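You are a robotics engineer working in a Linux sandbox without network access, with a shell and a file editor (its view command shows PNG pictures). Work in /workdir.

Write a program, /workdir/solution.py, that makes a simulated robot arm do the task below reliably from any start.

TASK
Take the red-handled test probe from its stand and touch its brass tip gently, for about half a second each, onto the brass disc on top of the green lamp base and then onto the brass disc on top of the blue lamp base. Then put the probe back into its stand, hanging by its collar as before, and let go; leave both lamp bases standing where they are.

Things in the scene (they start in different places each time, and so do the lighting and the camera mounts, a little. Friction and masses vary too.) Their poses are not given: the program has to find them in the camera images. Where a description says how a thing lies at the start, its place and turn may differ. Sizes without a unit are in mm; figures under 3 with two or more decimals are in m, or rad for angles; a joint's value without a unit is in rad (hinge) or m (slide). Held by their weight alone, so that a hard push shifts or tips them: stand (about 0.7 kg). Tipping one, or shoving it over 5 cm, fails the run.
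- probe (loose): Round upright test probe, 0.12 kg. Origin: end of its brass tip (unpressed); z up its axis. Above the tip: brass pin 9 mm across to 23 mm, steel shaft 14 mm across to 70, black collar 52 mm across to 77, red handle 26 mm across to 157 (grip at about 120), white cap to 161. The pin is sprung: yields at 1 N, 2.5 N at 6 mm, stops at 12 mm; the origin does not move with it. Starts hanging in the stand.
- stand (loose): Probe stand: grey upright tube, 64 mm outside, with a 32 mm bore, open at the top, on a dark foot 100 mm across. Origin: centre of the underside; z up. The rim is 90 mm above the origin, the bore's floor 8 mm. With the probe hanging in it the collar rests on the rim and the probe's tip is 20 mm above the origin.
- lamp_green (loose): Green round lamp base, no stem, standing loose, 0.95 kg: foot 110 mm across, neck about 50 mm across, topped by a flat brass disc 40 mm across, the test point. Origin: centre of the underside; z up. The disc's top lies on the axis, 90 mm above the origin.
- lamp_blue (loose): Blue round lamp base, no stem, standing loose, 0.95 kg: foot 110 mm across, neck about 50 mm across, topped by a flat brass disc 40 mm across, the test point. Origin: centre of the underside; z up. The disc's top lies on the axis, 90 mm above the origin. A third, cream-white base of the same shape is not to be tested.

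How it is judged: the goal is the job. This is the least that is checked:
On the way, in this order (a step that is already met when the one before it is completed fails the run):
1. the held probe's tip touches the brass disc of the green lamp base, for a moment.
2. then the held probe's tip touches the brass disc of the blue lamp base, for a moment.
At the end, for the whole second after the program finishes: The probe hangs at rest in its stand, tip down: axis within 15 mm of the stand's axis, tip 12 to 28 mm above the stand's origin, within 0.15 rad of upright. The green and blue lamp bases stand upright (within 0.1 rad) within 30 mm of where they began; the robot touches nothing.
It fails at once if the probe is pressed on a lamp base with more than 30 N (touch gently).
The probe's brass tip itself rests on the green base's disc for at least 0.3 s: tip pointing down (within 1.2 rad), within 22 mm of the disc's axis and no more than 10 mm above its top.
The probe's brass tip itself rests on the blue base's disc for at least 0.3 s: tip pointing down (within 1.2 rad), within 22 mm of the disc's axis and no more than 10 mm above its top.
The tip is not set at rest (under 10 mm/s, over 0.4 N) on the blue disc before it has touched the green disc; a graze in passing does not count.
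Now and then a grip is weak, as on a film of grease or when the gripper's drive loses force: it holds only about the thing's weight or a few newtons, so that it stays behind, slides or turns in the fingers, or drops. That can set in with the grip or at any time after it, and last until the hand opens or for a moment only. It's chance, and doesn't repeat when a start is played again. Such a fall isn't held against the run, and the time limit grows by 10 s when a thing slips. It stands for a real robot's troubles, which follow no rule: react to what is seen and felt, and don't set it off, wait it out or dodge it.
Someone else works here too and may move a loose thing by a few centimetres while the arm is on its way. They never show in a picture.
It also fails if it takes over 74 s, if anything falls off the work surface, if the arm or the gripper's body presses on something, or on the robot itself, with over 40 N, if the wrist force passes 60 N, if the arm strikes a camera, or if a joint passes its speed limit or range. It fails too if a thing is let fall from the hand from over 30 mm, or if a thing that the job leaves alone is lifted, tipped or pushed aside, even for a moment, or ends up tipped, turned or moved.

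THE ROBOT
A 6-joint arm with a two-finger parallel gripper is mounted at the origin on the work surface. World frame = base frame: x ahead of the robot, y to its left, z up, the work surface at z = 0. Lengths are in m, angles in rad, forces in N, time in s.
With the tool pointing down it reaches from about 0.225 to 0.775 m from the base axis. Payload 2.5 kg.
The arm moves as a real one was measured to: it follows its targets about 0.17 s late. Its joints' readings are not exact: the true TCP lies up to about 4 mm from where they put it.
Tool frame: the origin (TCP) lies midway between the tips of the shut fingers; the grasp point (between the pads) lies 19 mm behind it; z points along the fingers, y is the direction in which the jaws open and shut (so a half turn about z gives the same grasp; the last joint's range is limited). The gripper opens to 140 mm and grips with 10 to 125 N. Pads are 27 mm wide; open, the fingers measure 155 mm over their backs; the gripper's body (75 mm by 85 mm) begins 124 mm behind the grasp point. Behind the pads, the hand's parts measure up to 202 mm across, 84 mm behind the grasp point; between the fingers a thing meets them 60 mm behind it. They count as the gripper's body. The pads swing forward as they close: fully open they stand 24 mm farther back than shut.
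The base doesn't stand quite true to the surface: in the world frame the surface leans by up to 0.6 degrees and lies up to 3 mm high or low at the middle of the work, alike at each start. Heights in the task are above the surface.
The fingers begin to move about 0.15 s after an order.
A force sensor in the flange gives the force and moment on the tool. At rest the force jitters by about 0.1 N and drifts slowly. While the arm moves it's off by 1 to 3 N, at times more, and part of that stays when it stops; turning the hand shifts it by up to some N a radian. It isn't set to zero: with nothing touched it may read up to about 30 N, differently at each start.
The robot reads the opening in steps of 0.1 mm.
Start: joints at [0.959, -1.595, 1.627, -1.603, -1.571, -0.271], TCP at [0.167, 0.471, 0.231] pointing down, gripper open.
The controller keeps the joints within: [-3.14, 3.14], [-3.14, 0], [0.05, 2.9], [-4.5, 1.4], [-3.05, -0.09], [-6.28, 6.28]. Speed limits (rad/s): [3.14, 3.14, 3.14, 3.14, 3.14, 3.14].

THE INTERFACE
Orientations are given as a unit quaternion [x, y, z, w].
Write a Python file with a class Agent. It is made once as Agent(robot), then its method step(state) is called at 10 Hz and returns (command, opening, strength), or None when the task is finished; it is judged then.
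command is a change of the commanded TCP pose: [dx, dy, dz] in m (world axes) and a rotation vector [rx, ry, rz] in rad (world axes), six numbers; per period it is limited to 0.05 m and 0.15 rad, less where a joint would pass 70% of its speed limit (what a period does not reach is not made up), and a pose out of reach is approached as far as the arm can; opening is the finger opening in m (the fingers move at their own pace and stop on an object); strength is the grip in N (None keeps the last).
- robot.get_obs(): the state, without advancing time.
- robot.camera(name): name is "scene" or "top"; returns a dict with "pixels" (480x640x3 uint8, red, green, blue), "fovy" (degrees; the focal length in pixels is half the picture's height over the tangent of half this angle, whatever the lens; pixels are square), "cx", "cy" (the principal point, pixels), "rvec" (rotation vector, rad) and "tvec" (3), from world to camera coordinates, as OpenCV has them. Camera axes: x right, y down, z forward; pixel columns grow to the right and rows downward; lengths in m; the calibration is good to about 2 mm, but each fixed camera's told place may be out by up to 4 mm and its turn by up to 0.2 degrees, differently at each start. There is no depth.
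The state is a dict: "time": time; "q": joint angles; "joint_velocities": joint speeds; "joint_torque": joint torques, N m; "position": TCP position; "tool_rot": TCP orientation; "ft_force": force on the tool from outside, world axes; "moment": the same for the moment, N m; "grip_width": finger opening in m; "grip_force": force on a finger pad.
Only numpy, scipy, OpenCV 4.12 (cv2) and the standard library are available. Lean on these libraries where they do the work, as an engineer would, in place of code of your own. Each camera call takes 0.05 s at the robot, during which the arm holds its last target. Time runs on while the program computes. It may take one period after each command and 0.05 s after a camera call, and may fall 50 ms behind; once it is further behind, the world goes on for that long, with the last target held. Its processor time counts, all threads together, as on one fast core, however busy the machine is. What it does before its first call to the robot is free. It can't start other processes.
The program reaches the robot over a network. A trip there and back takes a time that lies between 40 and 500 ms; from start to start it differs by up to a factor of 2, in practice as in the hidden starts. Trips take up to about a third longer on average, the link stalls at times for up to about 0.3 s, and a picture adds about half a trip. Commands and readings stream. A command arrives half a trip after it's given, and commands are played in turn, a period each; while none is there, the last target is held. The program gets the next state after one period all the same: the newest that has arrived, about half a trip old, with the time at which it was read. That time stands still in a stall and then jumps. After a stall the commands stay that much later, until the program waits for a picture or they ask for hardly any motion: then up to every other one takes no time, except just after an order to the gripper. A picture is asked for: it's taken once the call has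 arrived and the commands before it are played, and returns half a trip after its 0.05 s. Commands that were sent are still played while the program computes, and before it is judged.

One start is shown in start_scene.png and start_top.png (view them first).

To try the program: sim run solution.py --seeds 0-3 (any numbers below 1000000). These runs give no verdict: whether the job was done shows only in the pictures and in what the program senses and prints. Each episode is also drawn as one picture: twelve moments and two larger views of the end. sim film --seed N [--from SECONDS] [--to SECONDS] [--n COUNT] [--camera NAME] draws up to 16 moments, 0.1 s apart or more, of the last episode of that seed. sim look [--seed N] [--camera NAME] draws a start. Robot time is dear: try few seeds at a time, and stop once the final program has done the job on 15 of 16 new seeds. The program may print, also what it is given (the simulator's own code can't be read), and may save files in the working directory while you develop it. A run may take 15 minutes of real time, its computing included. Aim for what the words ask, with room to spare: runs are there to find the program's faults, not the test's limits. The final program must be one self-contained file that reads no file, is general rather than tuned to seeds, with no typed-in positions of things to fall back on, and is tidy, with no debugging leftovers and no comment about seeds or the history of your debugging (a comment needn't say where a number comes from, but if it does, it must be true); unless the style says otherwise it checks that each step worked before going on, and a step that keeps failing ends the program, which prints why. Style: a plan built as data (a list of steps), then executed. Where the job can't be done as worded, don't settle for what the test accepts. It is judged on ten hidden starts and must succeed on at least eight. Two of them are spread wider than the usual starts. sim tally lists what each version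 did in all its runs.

View /workdir/start_scene.png

View /workdir/start_top.png

```bash
cd /workdir; ls -la; sim --help; sim run --help; sim look --help; sim film --help; python3 --version; nproc
```

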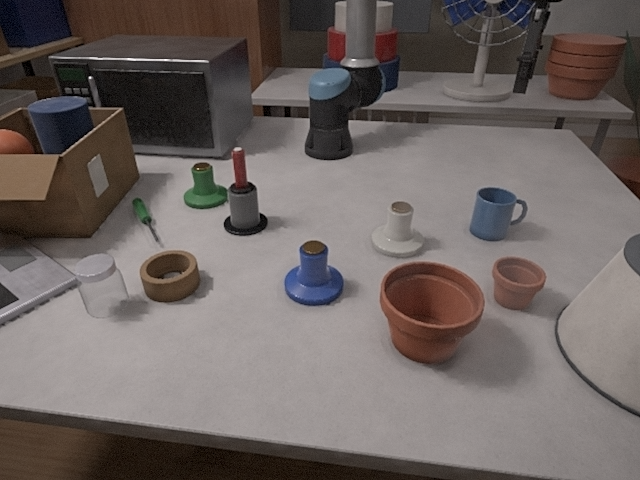

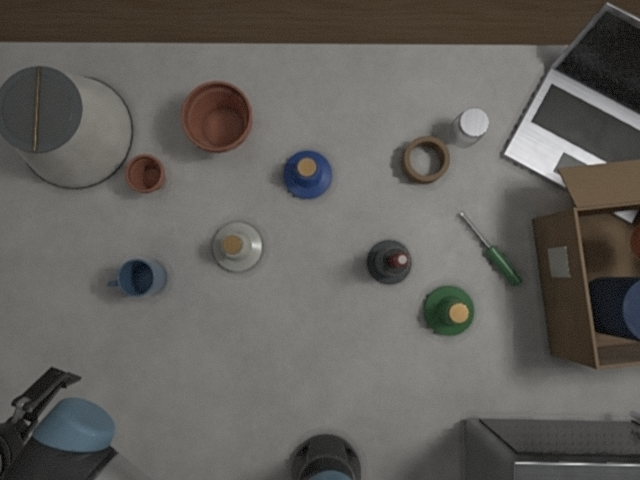

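```text
total 812
drwxr-xr-x  3 agent agent   4096 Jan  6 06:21 .
drwxr-xr-x 23 root  root    4096 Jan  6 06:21 ..
drwxr-xr-x  2 agent agent   4096 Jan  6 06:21 pics
-rw-r--r--  1 agent agent 418602 Jan  1  1970 start_scene.png
-rw-r--r--  1 agent agent 394994 Jan  1  1970 start_top.png
usage: sim [-h] {run,look,film,tally} ...

positional arguments:
  {run,look,film,tally}

options:
  -h, --help            show this help message and exit
usage: sim run [-h] [--seeds SEEDS] [--film] program

positional arguments:
  program

options:
  -h, --help     show this help message and exit
  --seeds SEEDS
  --film
usage: sim look [-h] [--seed SEED] [--camera CAMERA]

options:
  -h, --help       show this help message and exit
  --seed SEED
  --camera CAMERA
usage: sim film [-h] [--seed SEED] [--from START] [--to STOP] [--n N]
                [--camera CAMERA]

options:
  -h, --help       show this help message and exit
  --seed SEED
  --from START
  --to STOP
  --n N
  --camera CAMERA
Python 3.13.15
4
```

```bash
cd /workdir; mkdir -p data; cat > grab.py <<'E'
import numpy as np, pickle, time, os
class Agent:
    def __init__(s, robot):
        s.r=robot
    def step(s, st):
        o=s.r.get_obs()
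        d={n:s.r.camera(n) for n in ('scene','top')}
        d['obs']=st
        print(st); print(s.r.get_obs()['time'])
        for n in ('scene','top'): print({k:v for k,v in d[n].items() if k!='pixels'})
        k=len(os.listdir('/workdir/data'))
        pickle.dump(d,open('/workdir/data/g%d_%d.pkl'%(k,os.getpid()),'wb'))
        return None
E
sim run grab.py --seeds 0-1; ls data pics; sim look --seed 2; sim tally
```

```text
seed 0: ran (1.73 s)
  peaks (forces smoothed over 0.04 s; joint_speed as a share of its limit): {'wrist_N': 0.02, 'joint_speed': 0.0}
  printed:
    {'time': 0.0, 'q': array([ 0.958704, -1.5945  ,  1.6272  , -1.6035  , -1.5708  , -0.271308]), 'joint_velocities': array([ 0.0001015 , -0.00020018, -0.00089539, -0.00014   , -0.00068743,
           -0.00016401]), 'joint_torque': array([ 7.77003200e-03, -2.24594033e+01, -2.37125939e+01, -2.68923617e+00,
           -1.20353553e-02,  1.60606881e-02]), 'position': array([0.16711549, 0.47125457, 0.23119886]), 'tool_rot': array([8.16769985e-01, 5.76963423e-01, 2.34807083e-06, 1.11030683e-06]), 'ft_force': array([ 3.23529288,  5.62669748, -9.38698347]), 'moment': array([ 0.14044218, -0.1842326 , -0.06073585]), 'grip_force': 0.0, 'grip_width': 0.14003000000000002}
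    0.3833
    {'fovy': 57.23424305684422, 'cx': 317.1068380780649, 'cy': 231.93352164938776, 'rvec': array([ 1.54947064,  1.73952929, -0.9239533 ]), 'tvec': array([ 0.0119127 , -0.25045954,  1.3399801 ])}
    {'fovy': 49.1070157078603, 'cx': 304.4208220058627, 'cy': 241.07353026737437, 'rvec': array([ 2.16791893, -2.17998553,  0.11663813]), 'tvec': array([0.03386865, 0.51507979, 1.1352857 ])}
seed 1: ran (1.74 s)
  peaks (forces smoothed over 0.04 s; joint_speed as a share of its limit): {'wrist_N': 0.02, 'joint_speed': 0.0}
  printed:
    {'time': 0.0, 'q': array([ 0.958704, -1.5945  ,  1.6272  , -1.6035  , -1.5708  , -0.271296]), 'joint_velocities': array([-0.00043882,  0.00018071, -0.00078015,  0.00015267,  0.00081611,
            0.00051774]), 'joint_torque': array([ 1.64505644e-02, -2.25118945e+01, -2.36927819e+01, -2.68329149e+00,
            3.21987058e-02,  3.73256183e-02]), 'position': array([0.16711549, 0.47125457, 0.23119886]), 'tool_rot': array([8.16773447e-01, 5.76958522e-01, 2.34807749e-06, 1.11029274e-06]), 'ft_force': array([ 0.67448199, -5.78585158, -2.43194005]), 'moment': array([-0.05016625,  0.0286345 , -0.06150635]), 'grip_force': 0.0, 'grip_width': 0.14003000000000002}
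    0.375
    {'fovy': 57.23424305684422, 'cx': 317.1068380780649, 'cy': 231.93352164938776, 'rvec': array([ 1.55866228,  1.68019784, -0.92311752]), 'tvec': array([-0.0185357 , -0.2407981 ,  1.32717506])}
    {'fovy': 49.1070157078603, 'cx': 304.4208220058627, 'cy': 241.07353026737437, 'rvec': array([ 2.14586626, -2.18912528,  0.12322194]), 'tvec': array([0.05358517, 0.51238558, 1.15452323])}
2 run
data:
g0_870.pkl
g1_871.pkl

pics:
picture: /workdir/pics/look_1.png
version 1, grab.py: 2 runs, on seeds 0-1; peak wrist force 0 N, highest fall 0 mm, largest shift of a thing to be left alone 0 mm
The program as it stands hasn't run.
```

```bash
cd /workdir; rm data/*; sed -i '/print(/d' grab.py; sim run grab.py --seeds 0-11 | grep -c ran; ls -t data; cat > mont.py <<'E'
import pickle,glob,cv2,numpy as np
fs=sorted(glob.glob('data/g*.pkl'),key=lambda f:int(f.split('/g')[1].split('_')[0]))
for n in('scene','top'):
    for k in range(0,len(fs),6):
        ims=[pickle.load(open(f,'rb'))[n]['pixels'][...,::-1] for f in fs[k:k+6]]
        cv2.imwrite(f'm_{n}{k//6}.png',np.vstack([np.hstack(ims[:3]),np.hstack(ims[3:])]))
E
python3 mont.py
```

View /workdir/m_scene0.png

View /workdir/m_top0.png

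View /workdir/m_scene1.png

View /workdir/m_top1.png

```text
12
g11_1774.pkl
g10_1727.pkl
g9_1675.pkl
g8_1582.pkl
g7_1347.pkl
g6_1343.pkl
g5_1291.pkl
g4_1265.pkl
g3_1143.pkl
g2_1141.pkl
g1_1138.pkl
g0_1140.pkl
```

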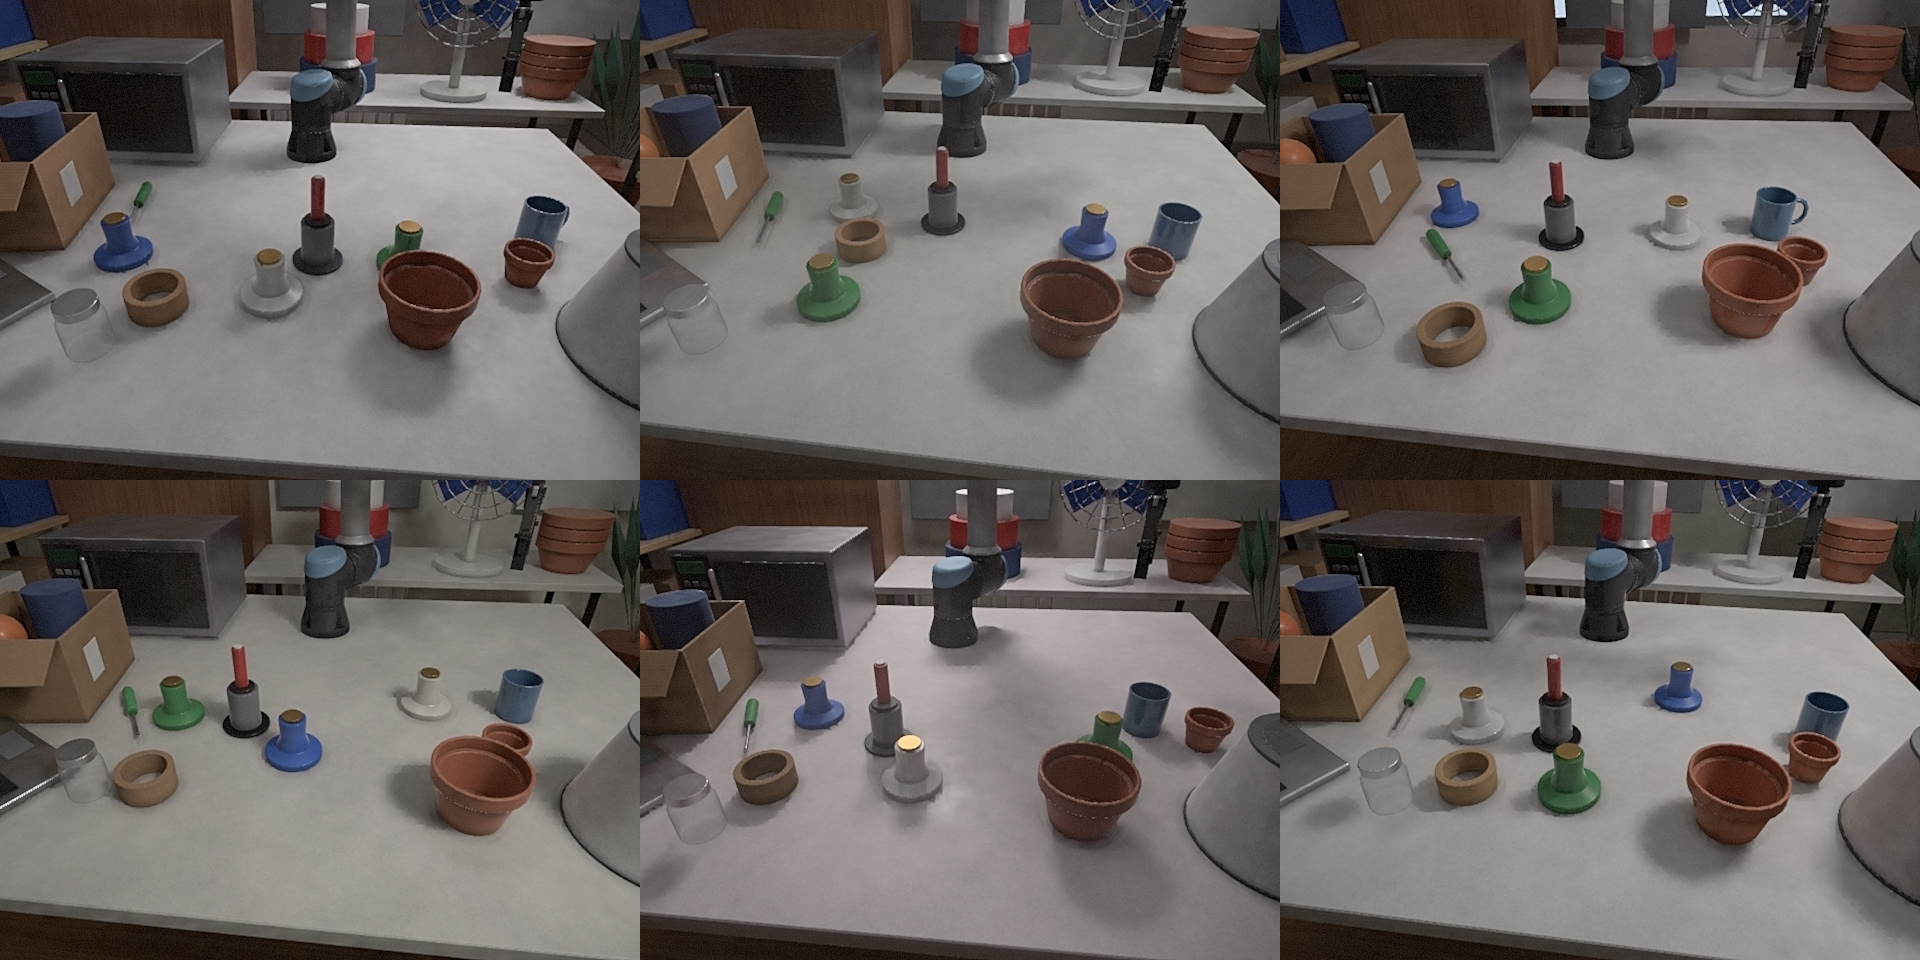

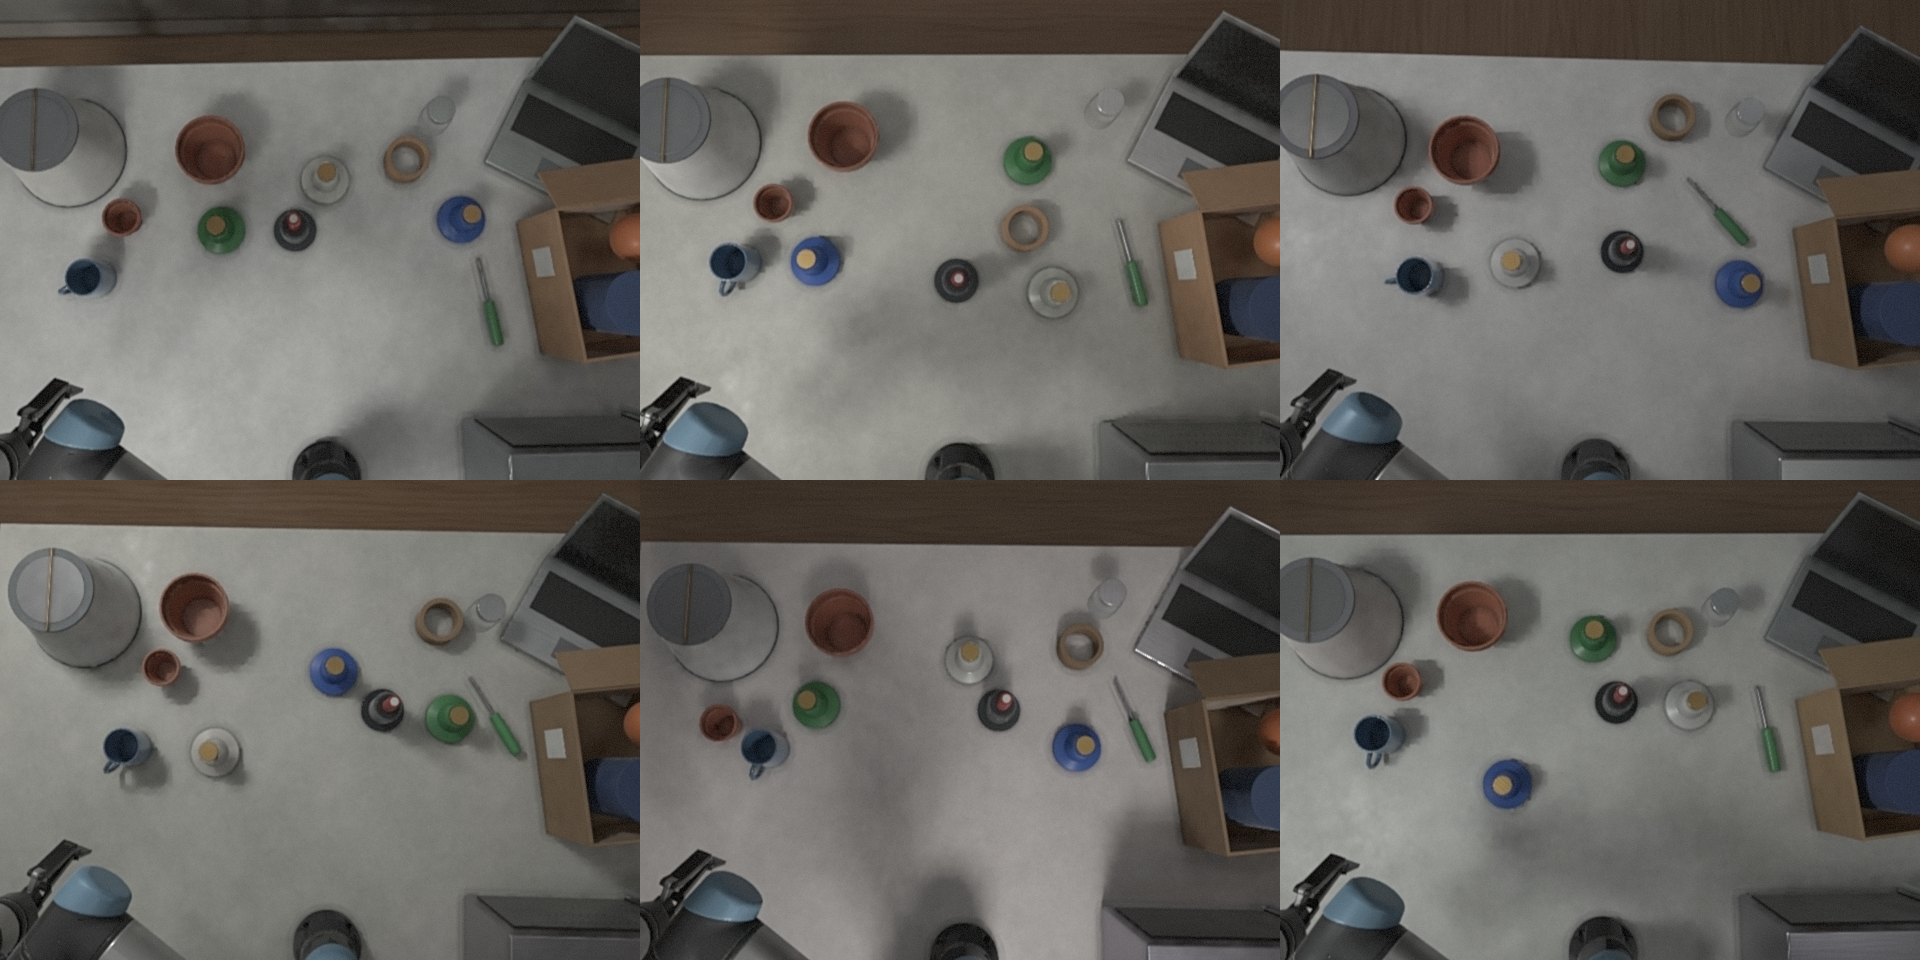

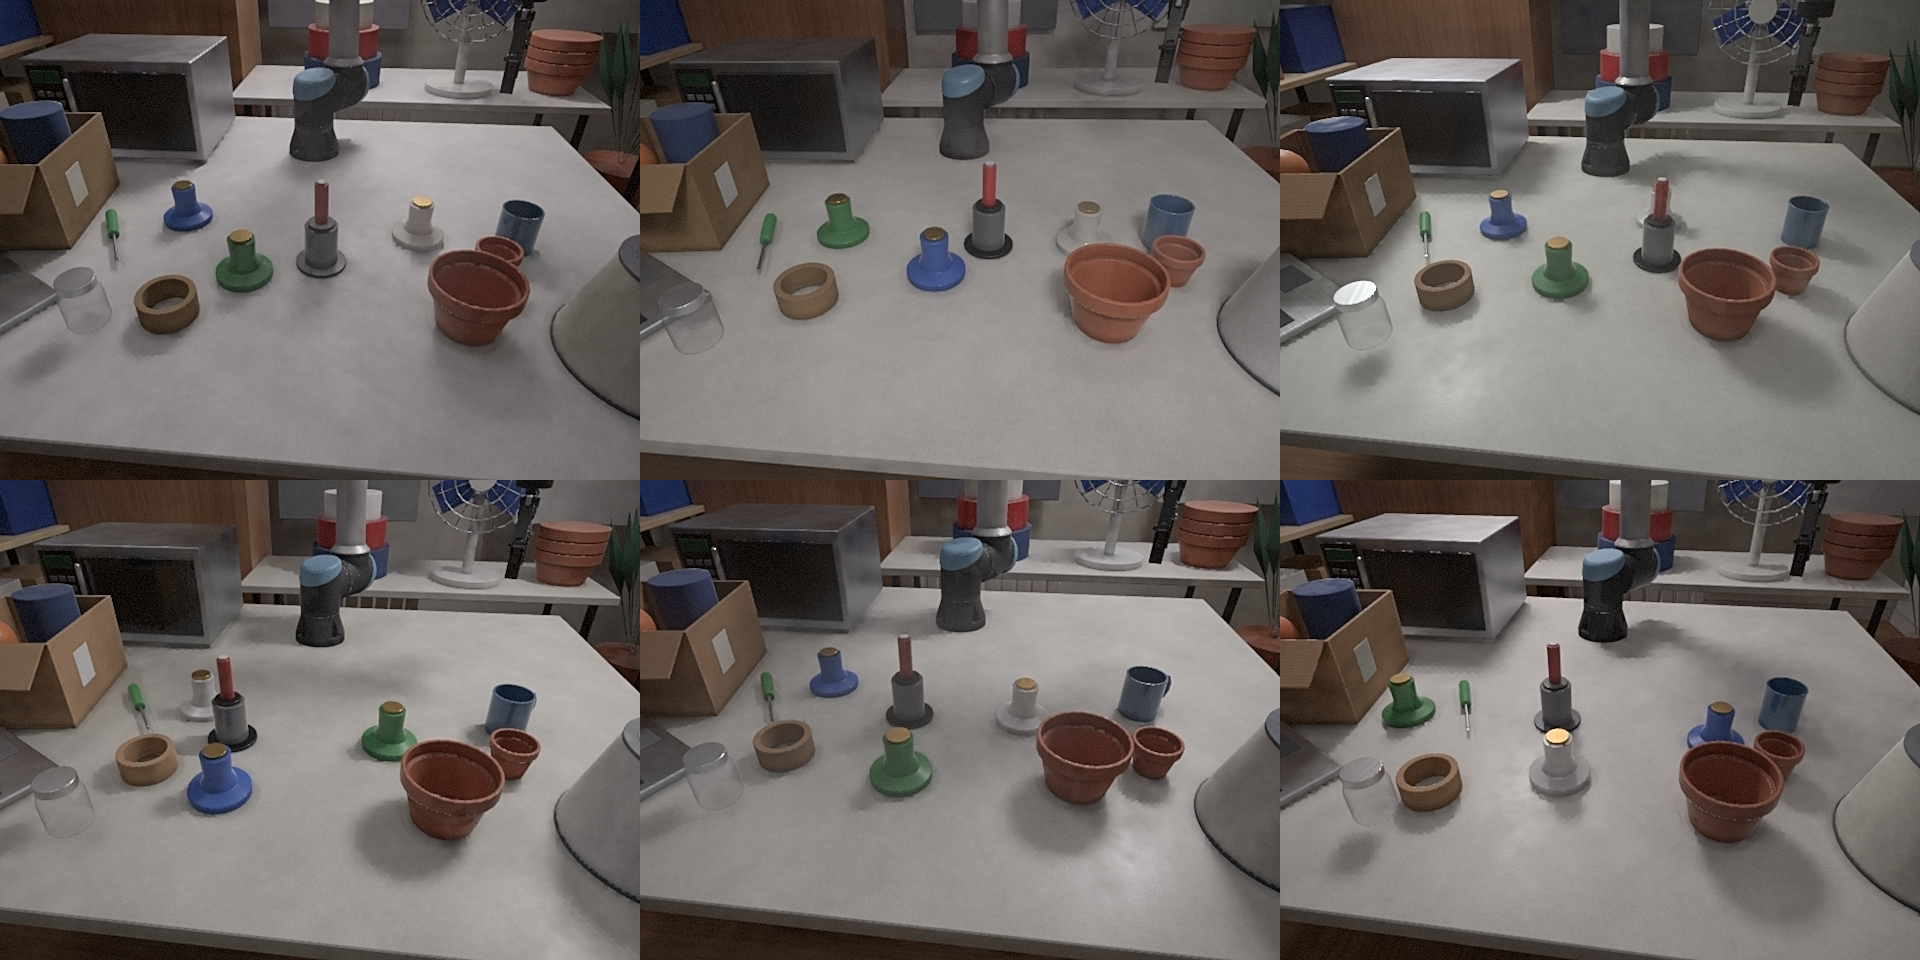

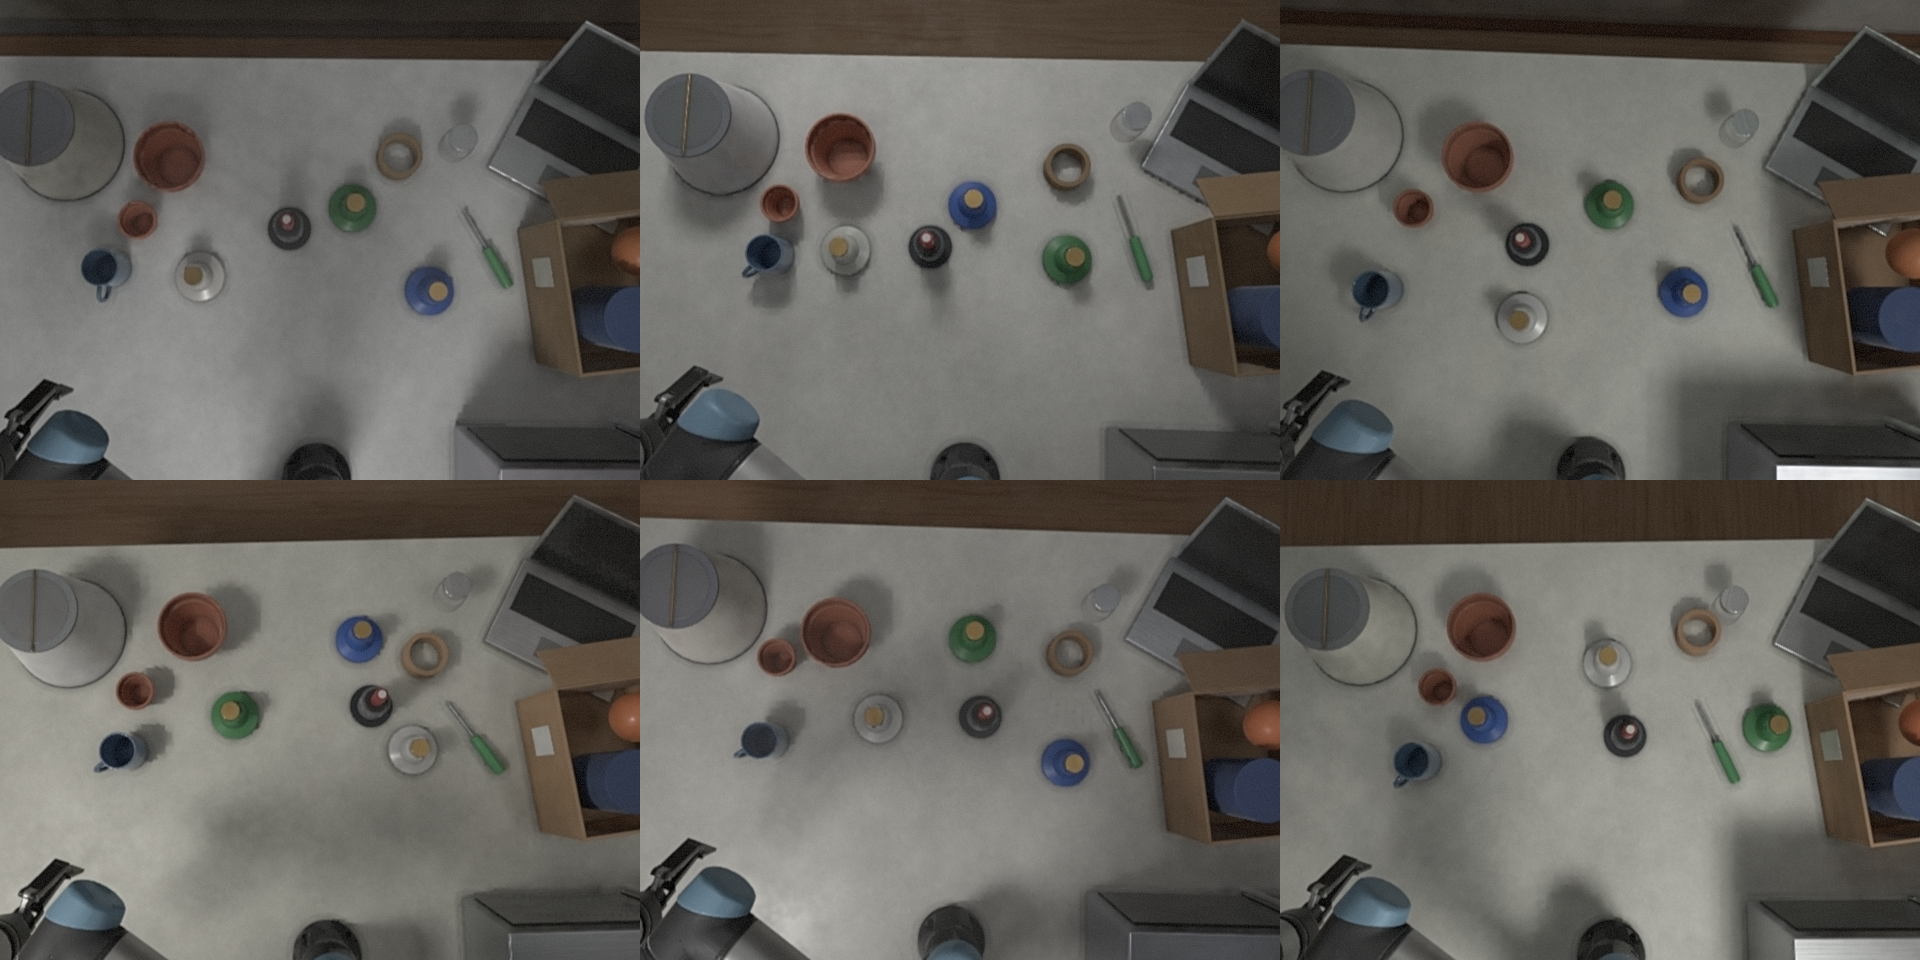

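```bash
cd /workdir; cat > z.py <<'E'
import pickle,glob,cv2,numpy as np
fs=sorted(glob.glob('data/g*.pkl'),key=lambda f:int(f.split('/g')[1].split('_')[0]))
d=pickle.load(open(fs[3],'rb'))
a=d['scene']['pixels'][150:300,130:350,::-1]; b=d['top']['pixels'][140:290,290:510,::-1]
d2=pickle.load(open(fs[4],'rb'))
c=d2['scene']['pixels'][170:330,130:350,::-1][:150]; e=d2['top']['pixels'][140:290,280:500,::-1]
cv2.imwrite('z.png',cv2.resize(np.vstack([np.hstack([a,b]),np.hstack([c,e])]),None,fx=4,fy=4,interpolation=cv2.INTER_CUBIC))
for f in fs[:4]:
  d=pickle.load(open(f,'rb'))
  for n in('scene','top'):
    R=cv2.Rodrigues(d[n]['rvec'])[0]; print(n,-R.T@d[n]['tvec'],R[2],d[n]['fovy'],d[n]['cx'])
E
python3 z.py
```

View /workdir/z.png

```text
scene [1.24580234 0.10931306 0.50571544] [-0.84305097 -0.0609293  -0.5343713 ] 57.23424305684422 317.1068380780649
top [0.38491938 0.05016492 1.20318527] [ 0.1086245  -0.00576442 -0.99406614] 49.1070157078603 304.4208220058627
scene [1.24390353 0.13150074 0.54206099] [-0.82341185 -0.09486167 -0.55945883] 57.23424305684422 317.1068380780649
top [0.39993359 0.04022941 1.18057724] [ 0.09934884 -0.00794284 -0.99502096] 49.1070157078603 304.4208220058627
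scene [1.26384285 0.13598227 0.52977355] [-0.82763112 -0.1169668  -0.54894945] 57.23424305684422 317.1068380780649
top [0.39459793 0.06809245 1.20615897] [ 0.1033057  -0.03025359 -0.99418945] 49.1070157078603 304.4208220058627
scene [1.26241686 0.12009596 0.53098763] [-0.82815359 -0.09640584 -0.55214813] 57.23424305684422 317.1068380780649
top [0.40786148 0.05117684 1.2075687 ] [ 0.07390207  0.00602544 -0.9972473 ] 49.1070157078603 304.4208220058627
```

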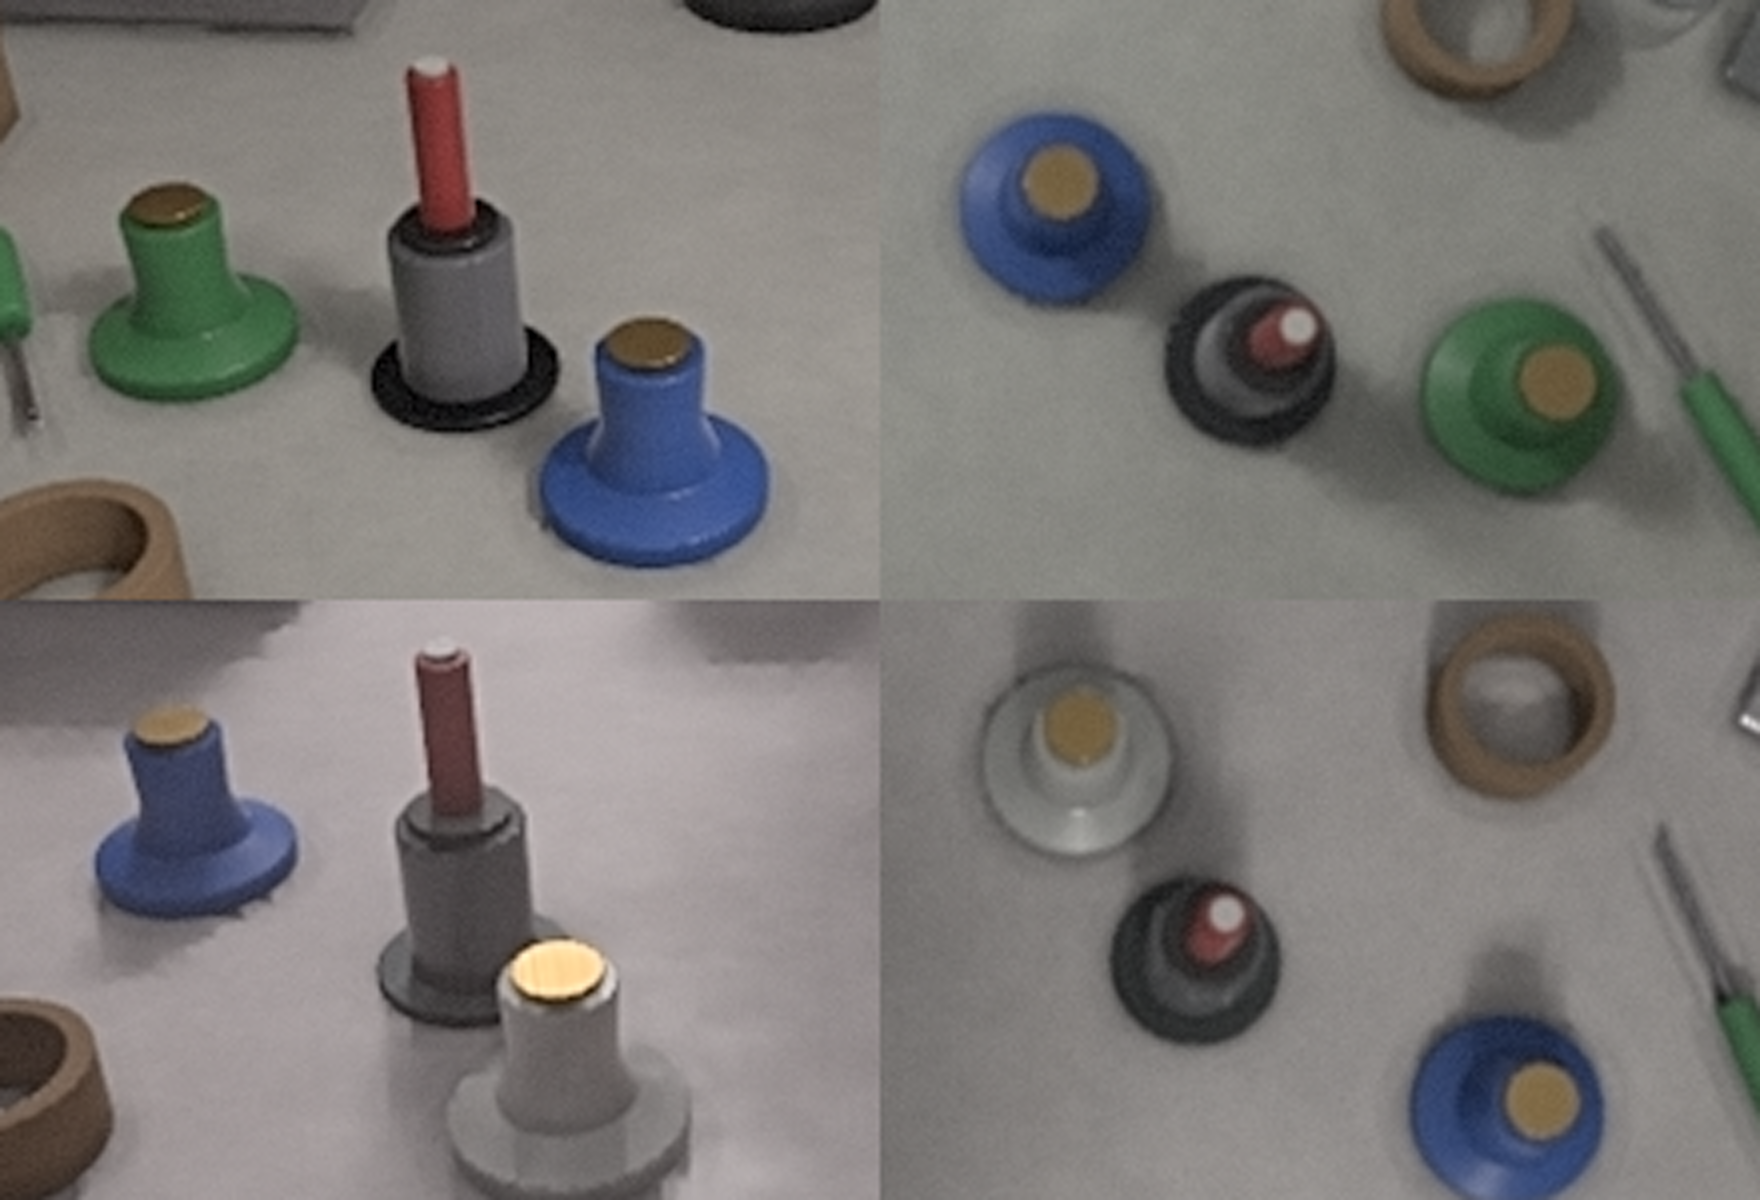

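```bash
cd /workdir; mkdir -p logs; cat > exp1.py <<'E'
import numpy as np, cv2, pickle, os, time
from scipy.spatial.transform import Rotation as Rot
def back(c,uv,z):
    f=240/np.tan(np.radians(c['fovy'])/2); R=cv2.Rodrigues(c['rvec'])[0]; o=-R.T@c['tvec']
    d=R.T@np.array([(uv[0]-c['cx'])/f,(uv[1]-c['cy'])/f,1]); return o+d*(z-o[2])/d[2]
def detect(c):
    hsv=cv2.cvtColor(cv2.GaussianBlur(c['pixels'],(0,0),.8),cv2.COLOR_RGB2HSV); h,s,v=[hsv[...,i].astype(int) for i in range(3)]
    brass=(h>12)&(h<28)&(s>80); M={'green':(h>45)&(h<85)&(s>70),'blue':(h>100)&(h<125)&(s>100)}
    n,l,st,ce=cv2.connectedComponentsWithStats(brass.astype('u1')); out={}
    for k,m in M.items():
        best=[]
        for i in range(1,n):
            if 150<st[i,4]<450:
                r=cv2.circle(np.zeros(m.shape,'u1'),tuple(int(x) for x in ce[i]),14,1,3)>0
                best.append((m[r].mean(),i))
        out[k]=back(c,ce[max(best)[1]],.09)
    red=(((h<6)|(h>170))&(s>60)).astype('f4'); g=v.astype('f4')/255
    k=np.zeros((45,45),'f4'); cv2.circle(k,(22,22),19,1,5); dark=cv2.filter2D((v<70).astype('f4'),-1,k/k.sum())
    k=np.zeros((45,45),'f4'); cv2.circle(k,(22,22),7,1,3); rr=cv2.filter2D(red,-1,k/k.sum())
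    sc=cv2.dilate(dark,np.ones((25,25)))*rr*np.clip(cv2.GaussianBlur(g,(0,0),2)-cv2.GaussianBlur(g,(0,0),7),0,1)
    sc[:,520:]=0; sc[380:]=0
    y,x=np.unravel_index(sc.argmax(),sc.shape); w=cv2.GaussianBlur(c['pixels'][...,1].astype('f4'),(0,0),1)[y-7:y+8,x-7:x+8]; w=np.clip(w-.75*w.max(),0,None); m=cv2.moments(w)
    out['probe']=back(c,(x-7+m['m10']/m['m00'],y-7+m['m01']/m['m00']),.181)
    return out
def down(yaw): return Rot.from_euler('z',yaw)*Rot.from_euler('x',np.pi)
class Agent:
    def __init__(s,r):
        s.r=r; s.g=None; s.log=[]; s.pics=[]; s.open=.14; s.str=40; s.tag=''
    def step(s,st):
        s.st=st
        if s.g is None:
            s.p=st['position'].copy(); s.R=Rot.from_quat(st['tool_rot']); s.g=s.run()
        c=next(s.g,None)
        s.log.append(dict(st,cmd=s.p.copy(),tag=s.tag))
        if c is None:
            pickle.dump((s.log,s.pics),open('/workdir/logs/e%d.pkl'%os.getpid(),'wb')); print(os.getpid()); return None
        return c,s.open,s.str
    def snap(s,t):
        d={n:s.r.camera(n) for n in('scene','top')}; d['tag']=t; d['obs']=s.r.get_obs(); s.pics.append(d); return d
    def move(s,p,R=None,v=.35,a=1.,lin=False):
        R=s.R if R is None else R; p0,R0=s.p.copy(),s.R; d=np.array(p)-p0; w=(R*R0.inv()).as_rotvec(); L=np.linalg.norm(d)
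        T=L/v if lin else max(1.5*L/v,np.sqrt(6*L/a),1.5*np.linalg.norm(w)/1.2); n=max(1,int(np.ceil(T*10)))
        u0=0
        for i in range(1,n+1):
            u=i/n; u=u if lin else 3*u*u-2*u**3
            s.p=p0+d*u; s.R=Rot.from_rotvec(w*u)*R0
            yield np.r_[d,w]*(u-u0); u0=u
    def wait(s,n):
        for _ in range(n): yield np.zeros(6)
    def run(s):
        o=detect(s.snap('start')['top']); print(o)
        P=o['probe'][:2]; s.open=.08; s.tag='go'
        yield from s.move([*P,.225],down(0)); yield from s.wait(4); s.snap('hover'); s.tag='desc'
        yield from s.move([*P,.121]); yield from s.wait(4); s.snap('pre'); s.tag='close'
        s.open=0; yield from s.wait(15); s.snap('closed'); s.tag='lift'
        yield from s.move([*P,.25]); yield from s.wait(4); s.snap('lifted')
        for k in('green','blue'):
            L=o[k][:2]; s.tag='go'+k
            yield from s.move([*L,.25],down(np.pi/2)); yield from s.move([*L,.221]); yield from s.wait(4); s.snap('hover'+k); s.tag='touch'+k
            yield from s.move([*L,.201]); yield from s.wait(6)
            yield from s.move([*L,.184],v=.012,lin=True); yield from s.wait(8); s.snap('on'+k); s.tag='up'
            yield from s.move([*L,.25])
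        s.tag='back'
        yield from s.move([*P,.25],down(0)); yield from s.move([*P,.215]); yield from s.wait(4); s.snap('hoverstand'); s.tag='insert'
        yield from s.move([*P,.13],v=.05); yield from s.move([*P,.119],v=.01,lin=True); yield from s.wait(6); s.snap('in'); s.tag='open'
        s.open=.08; yield from s.wait(10); yield from s.move([*P,.25]); yield from s.wait(4); s.snap('end')
E
python3 -c "
import pickle,glob,exp1
for f in sorted(glob.glob('data/*')): print({k:v.round(3)[:2].tolist() for k,v in exp1.detect(pickle.load(open(f,'rb'))['top']).items()})"
sim run exp1.py --seeds 0-3
```

```text
{'green': [0.545, 0.233], 'blue': [0.559, -0.316], 'probe': [0.543, 0.066]}
{'green': [0.687, -0.033], 'blue': [0.405, -0.251], 'probe': [0.506, -0.054]}
{'green': [0.498, -0.364], 'blue': [0.263, -0.575], 'probe': [0.481, -0.038]}
{'green': [0.7, -0.159], 'blue': [0.474, 0.319], 'probe': [0.429, 0.007]}
{'green': [0.703, -0.052], 'blue': [0.427, -0.323], 'probe': [0.497, -0.053]}
{'green': [0.511, -0.272], 'blue': [0.421, 0.26], 'probe': [0.528, -0.118]}
{'green': [0.555, 0.347], 'blue': [0.465, -0.25], 'probe': [0.548, -0.073]}
{'green': [0.696, 0.013], 'blue': [0.368, 0.21], 'probe': [0.549, -0.037]}
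{'green': [0.597, -0.078], 'blue': [0.438, 0.264], 'probe': [0.549, 0.066]}
{'green': [0.478, -0.219], 'blue': [0.596, -0.004], 'probe': [0.5, 0.089]}
{'green': [0.598, -0.029], 'blue': [0.402, -0.201], 'probe': [0.503, 0.155]}
{'green': [0.541, 0.196], 'blue': [0.451, -0.206], 'probe': [0.555, -0.115]}
seed 0: ran (37.08 s)
  peaks (forces smoothed over 0.04 s; joint_speed as a share of its limit): {'wrist_N': 30.3, 'joint_speed': 0.39}
  printed:
    {'green': array([ 0.70049016, -0.15870186,  0.09      ]), 'blue': array([0.47388427, 0.31926242, 0.09      ]), 'probe': array([0.42898815, 0.00665653, 0.181     ])}
    2183
seed 1: ran (37.39 s)
  peaks (forces smoothed over 0.04 s; joint_speed as a share of its limit): {'wrist_N': 23.46, 'joint_speed': 0.51}
  printed:
    {'green': array([0.5454155 , 0.23329467, 0.09      ]), 'blue': array([ 0.55926293, -0.3163302 ,  0.09      ]), 'probe': array([0.54253035, 0.06581099, 0.181     ])}
    2185
seed 2: ran (36.23 s)
  peaks (forces smoothed over 0.04 s; joint_speed as a share of its limit): {'wrist_N': 27.99, 'joint_speed': 0.48}
  printed:
    {'green': array([ 0.70297414, -0.05214586,  0.09      ]), 'blue': array([ 0.42725941, -0.32323486,  0.09      ]), 'probe': array([ 0.4970853 , -0.05301381,  0.181     ])}
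    2184
seed 3: ran (38.06 s)
  peaks (forces smoothed over 0.04 s; joint_speed as a share of its limit): {'wrist_N': 26.19, 'joint_speed': 0.43}
  printed:
    {'green': array([ 0.51058984, -0.27163156,  0.09      ]), 'blue': array([0.4211823 , 0.26018842, 0.09      ]), 'probe': array([ 0.52753913, -0.11763143,  0.181     ])}
    2186
seed 0 drawn, picture: /workdir/pics/film_18_0.png
seed 1 drawn, picture: /workdir/pics/film_18_1.png
seed 2 drawn, picture: /workdir/pics/film_18_2.png
seed 3 drawn, picture: /workdir/pics/film_18_3.png
4 run
```

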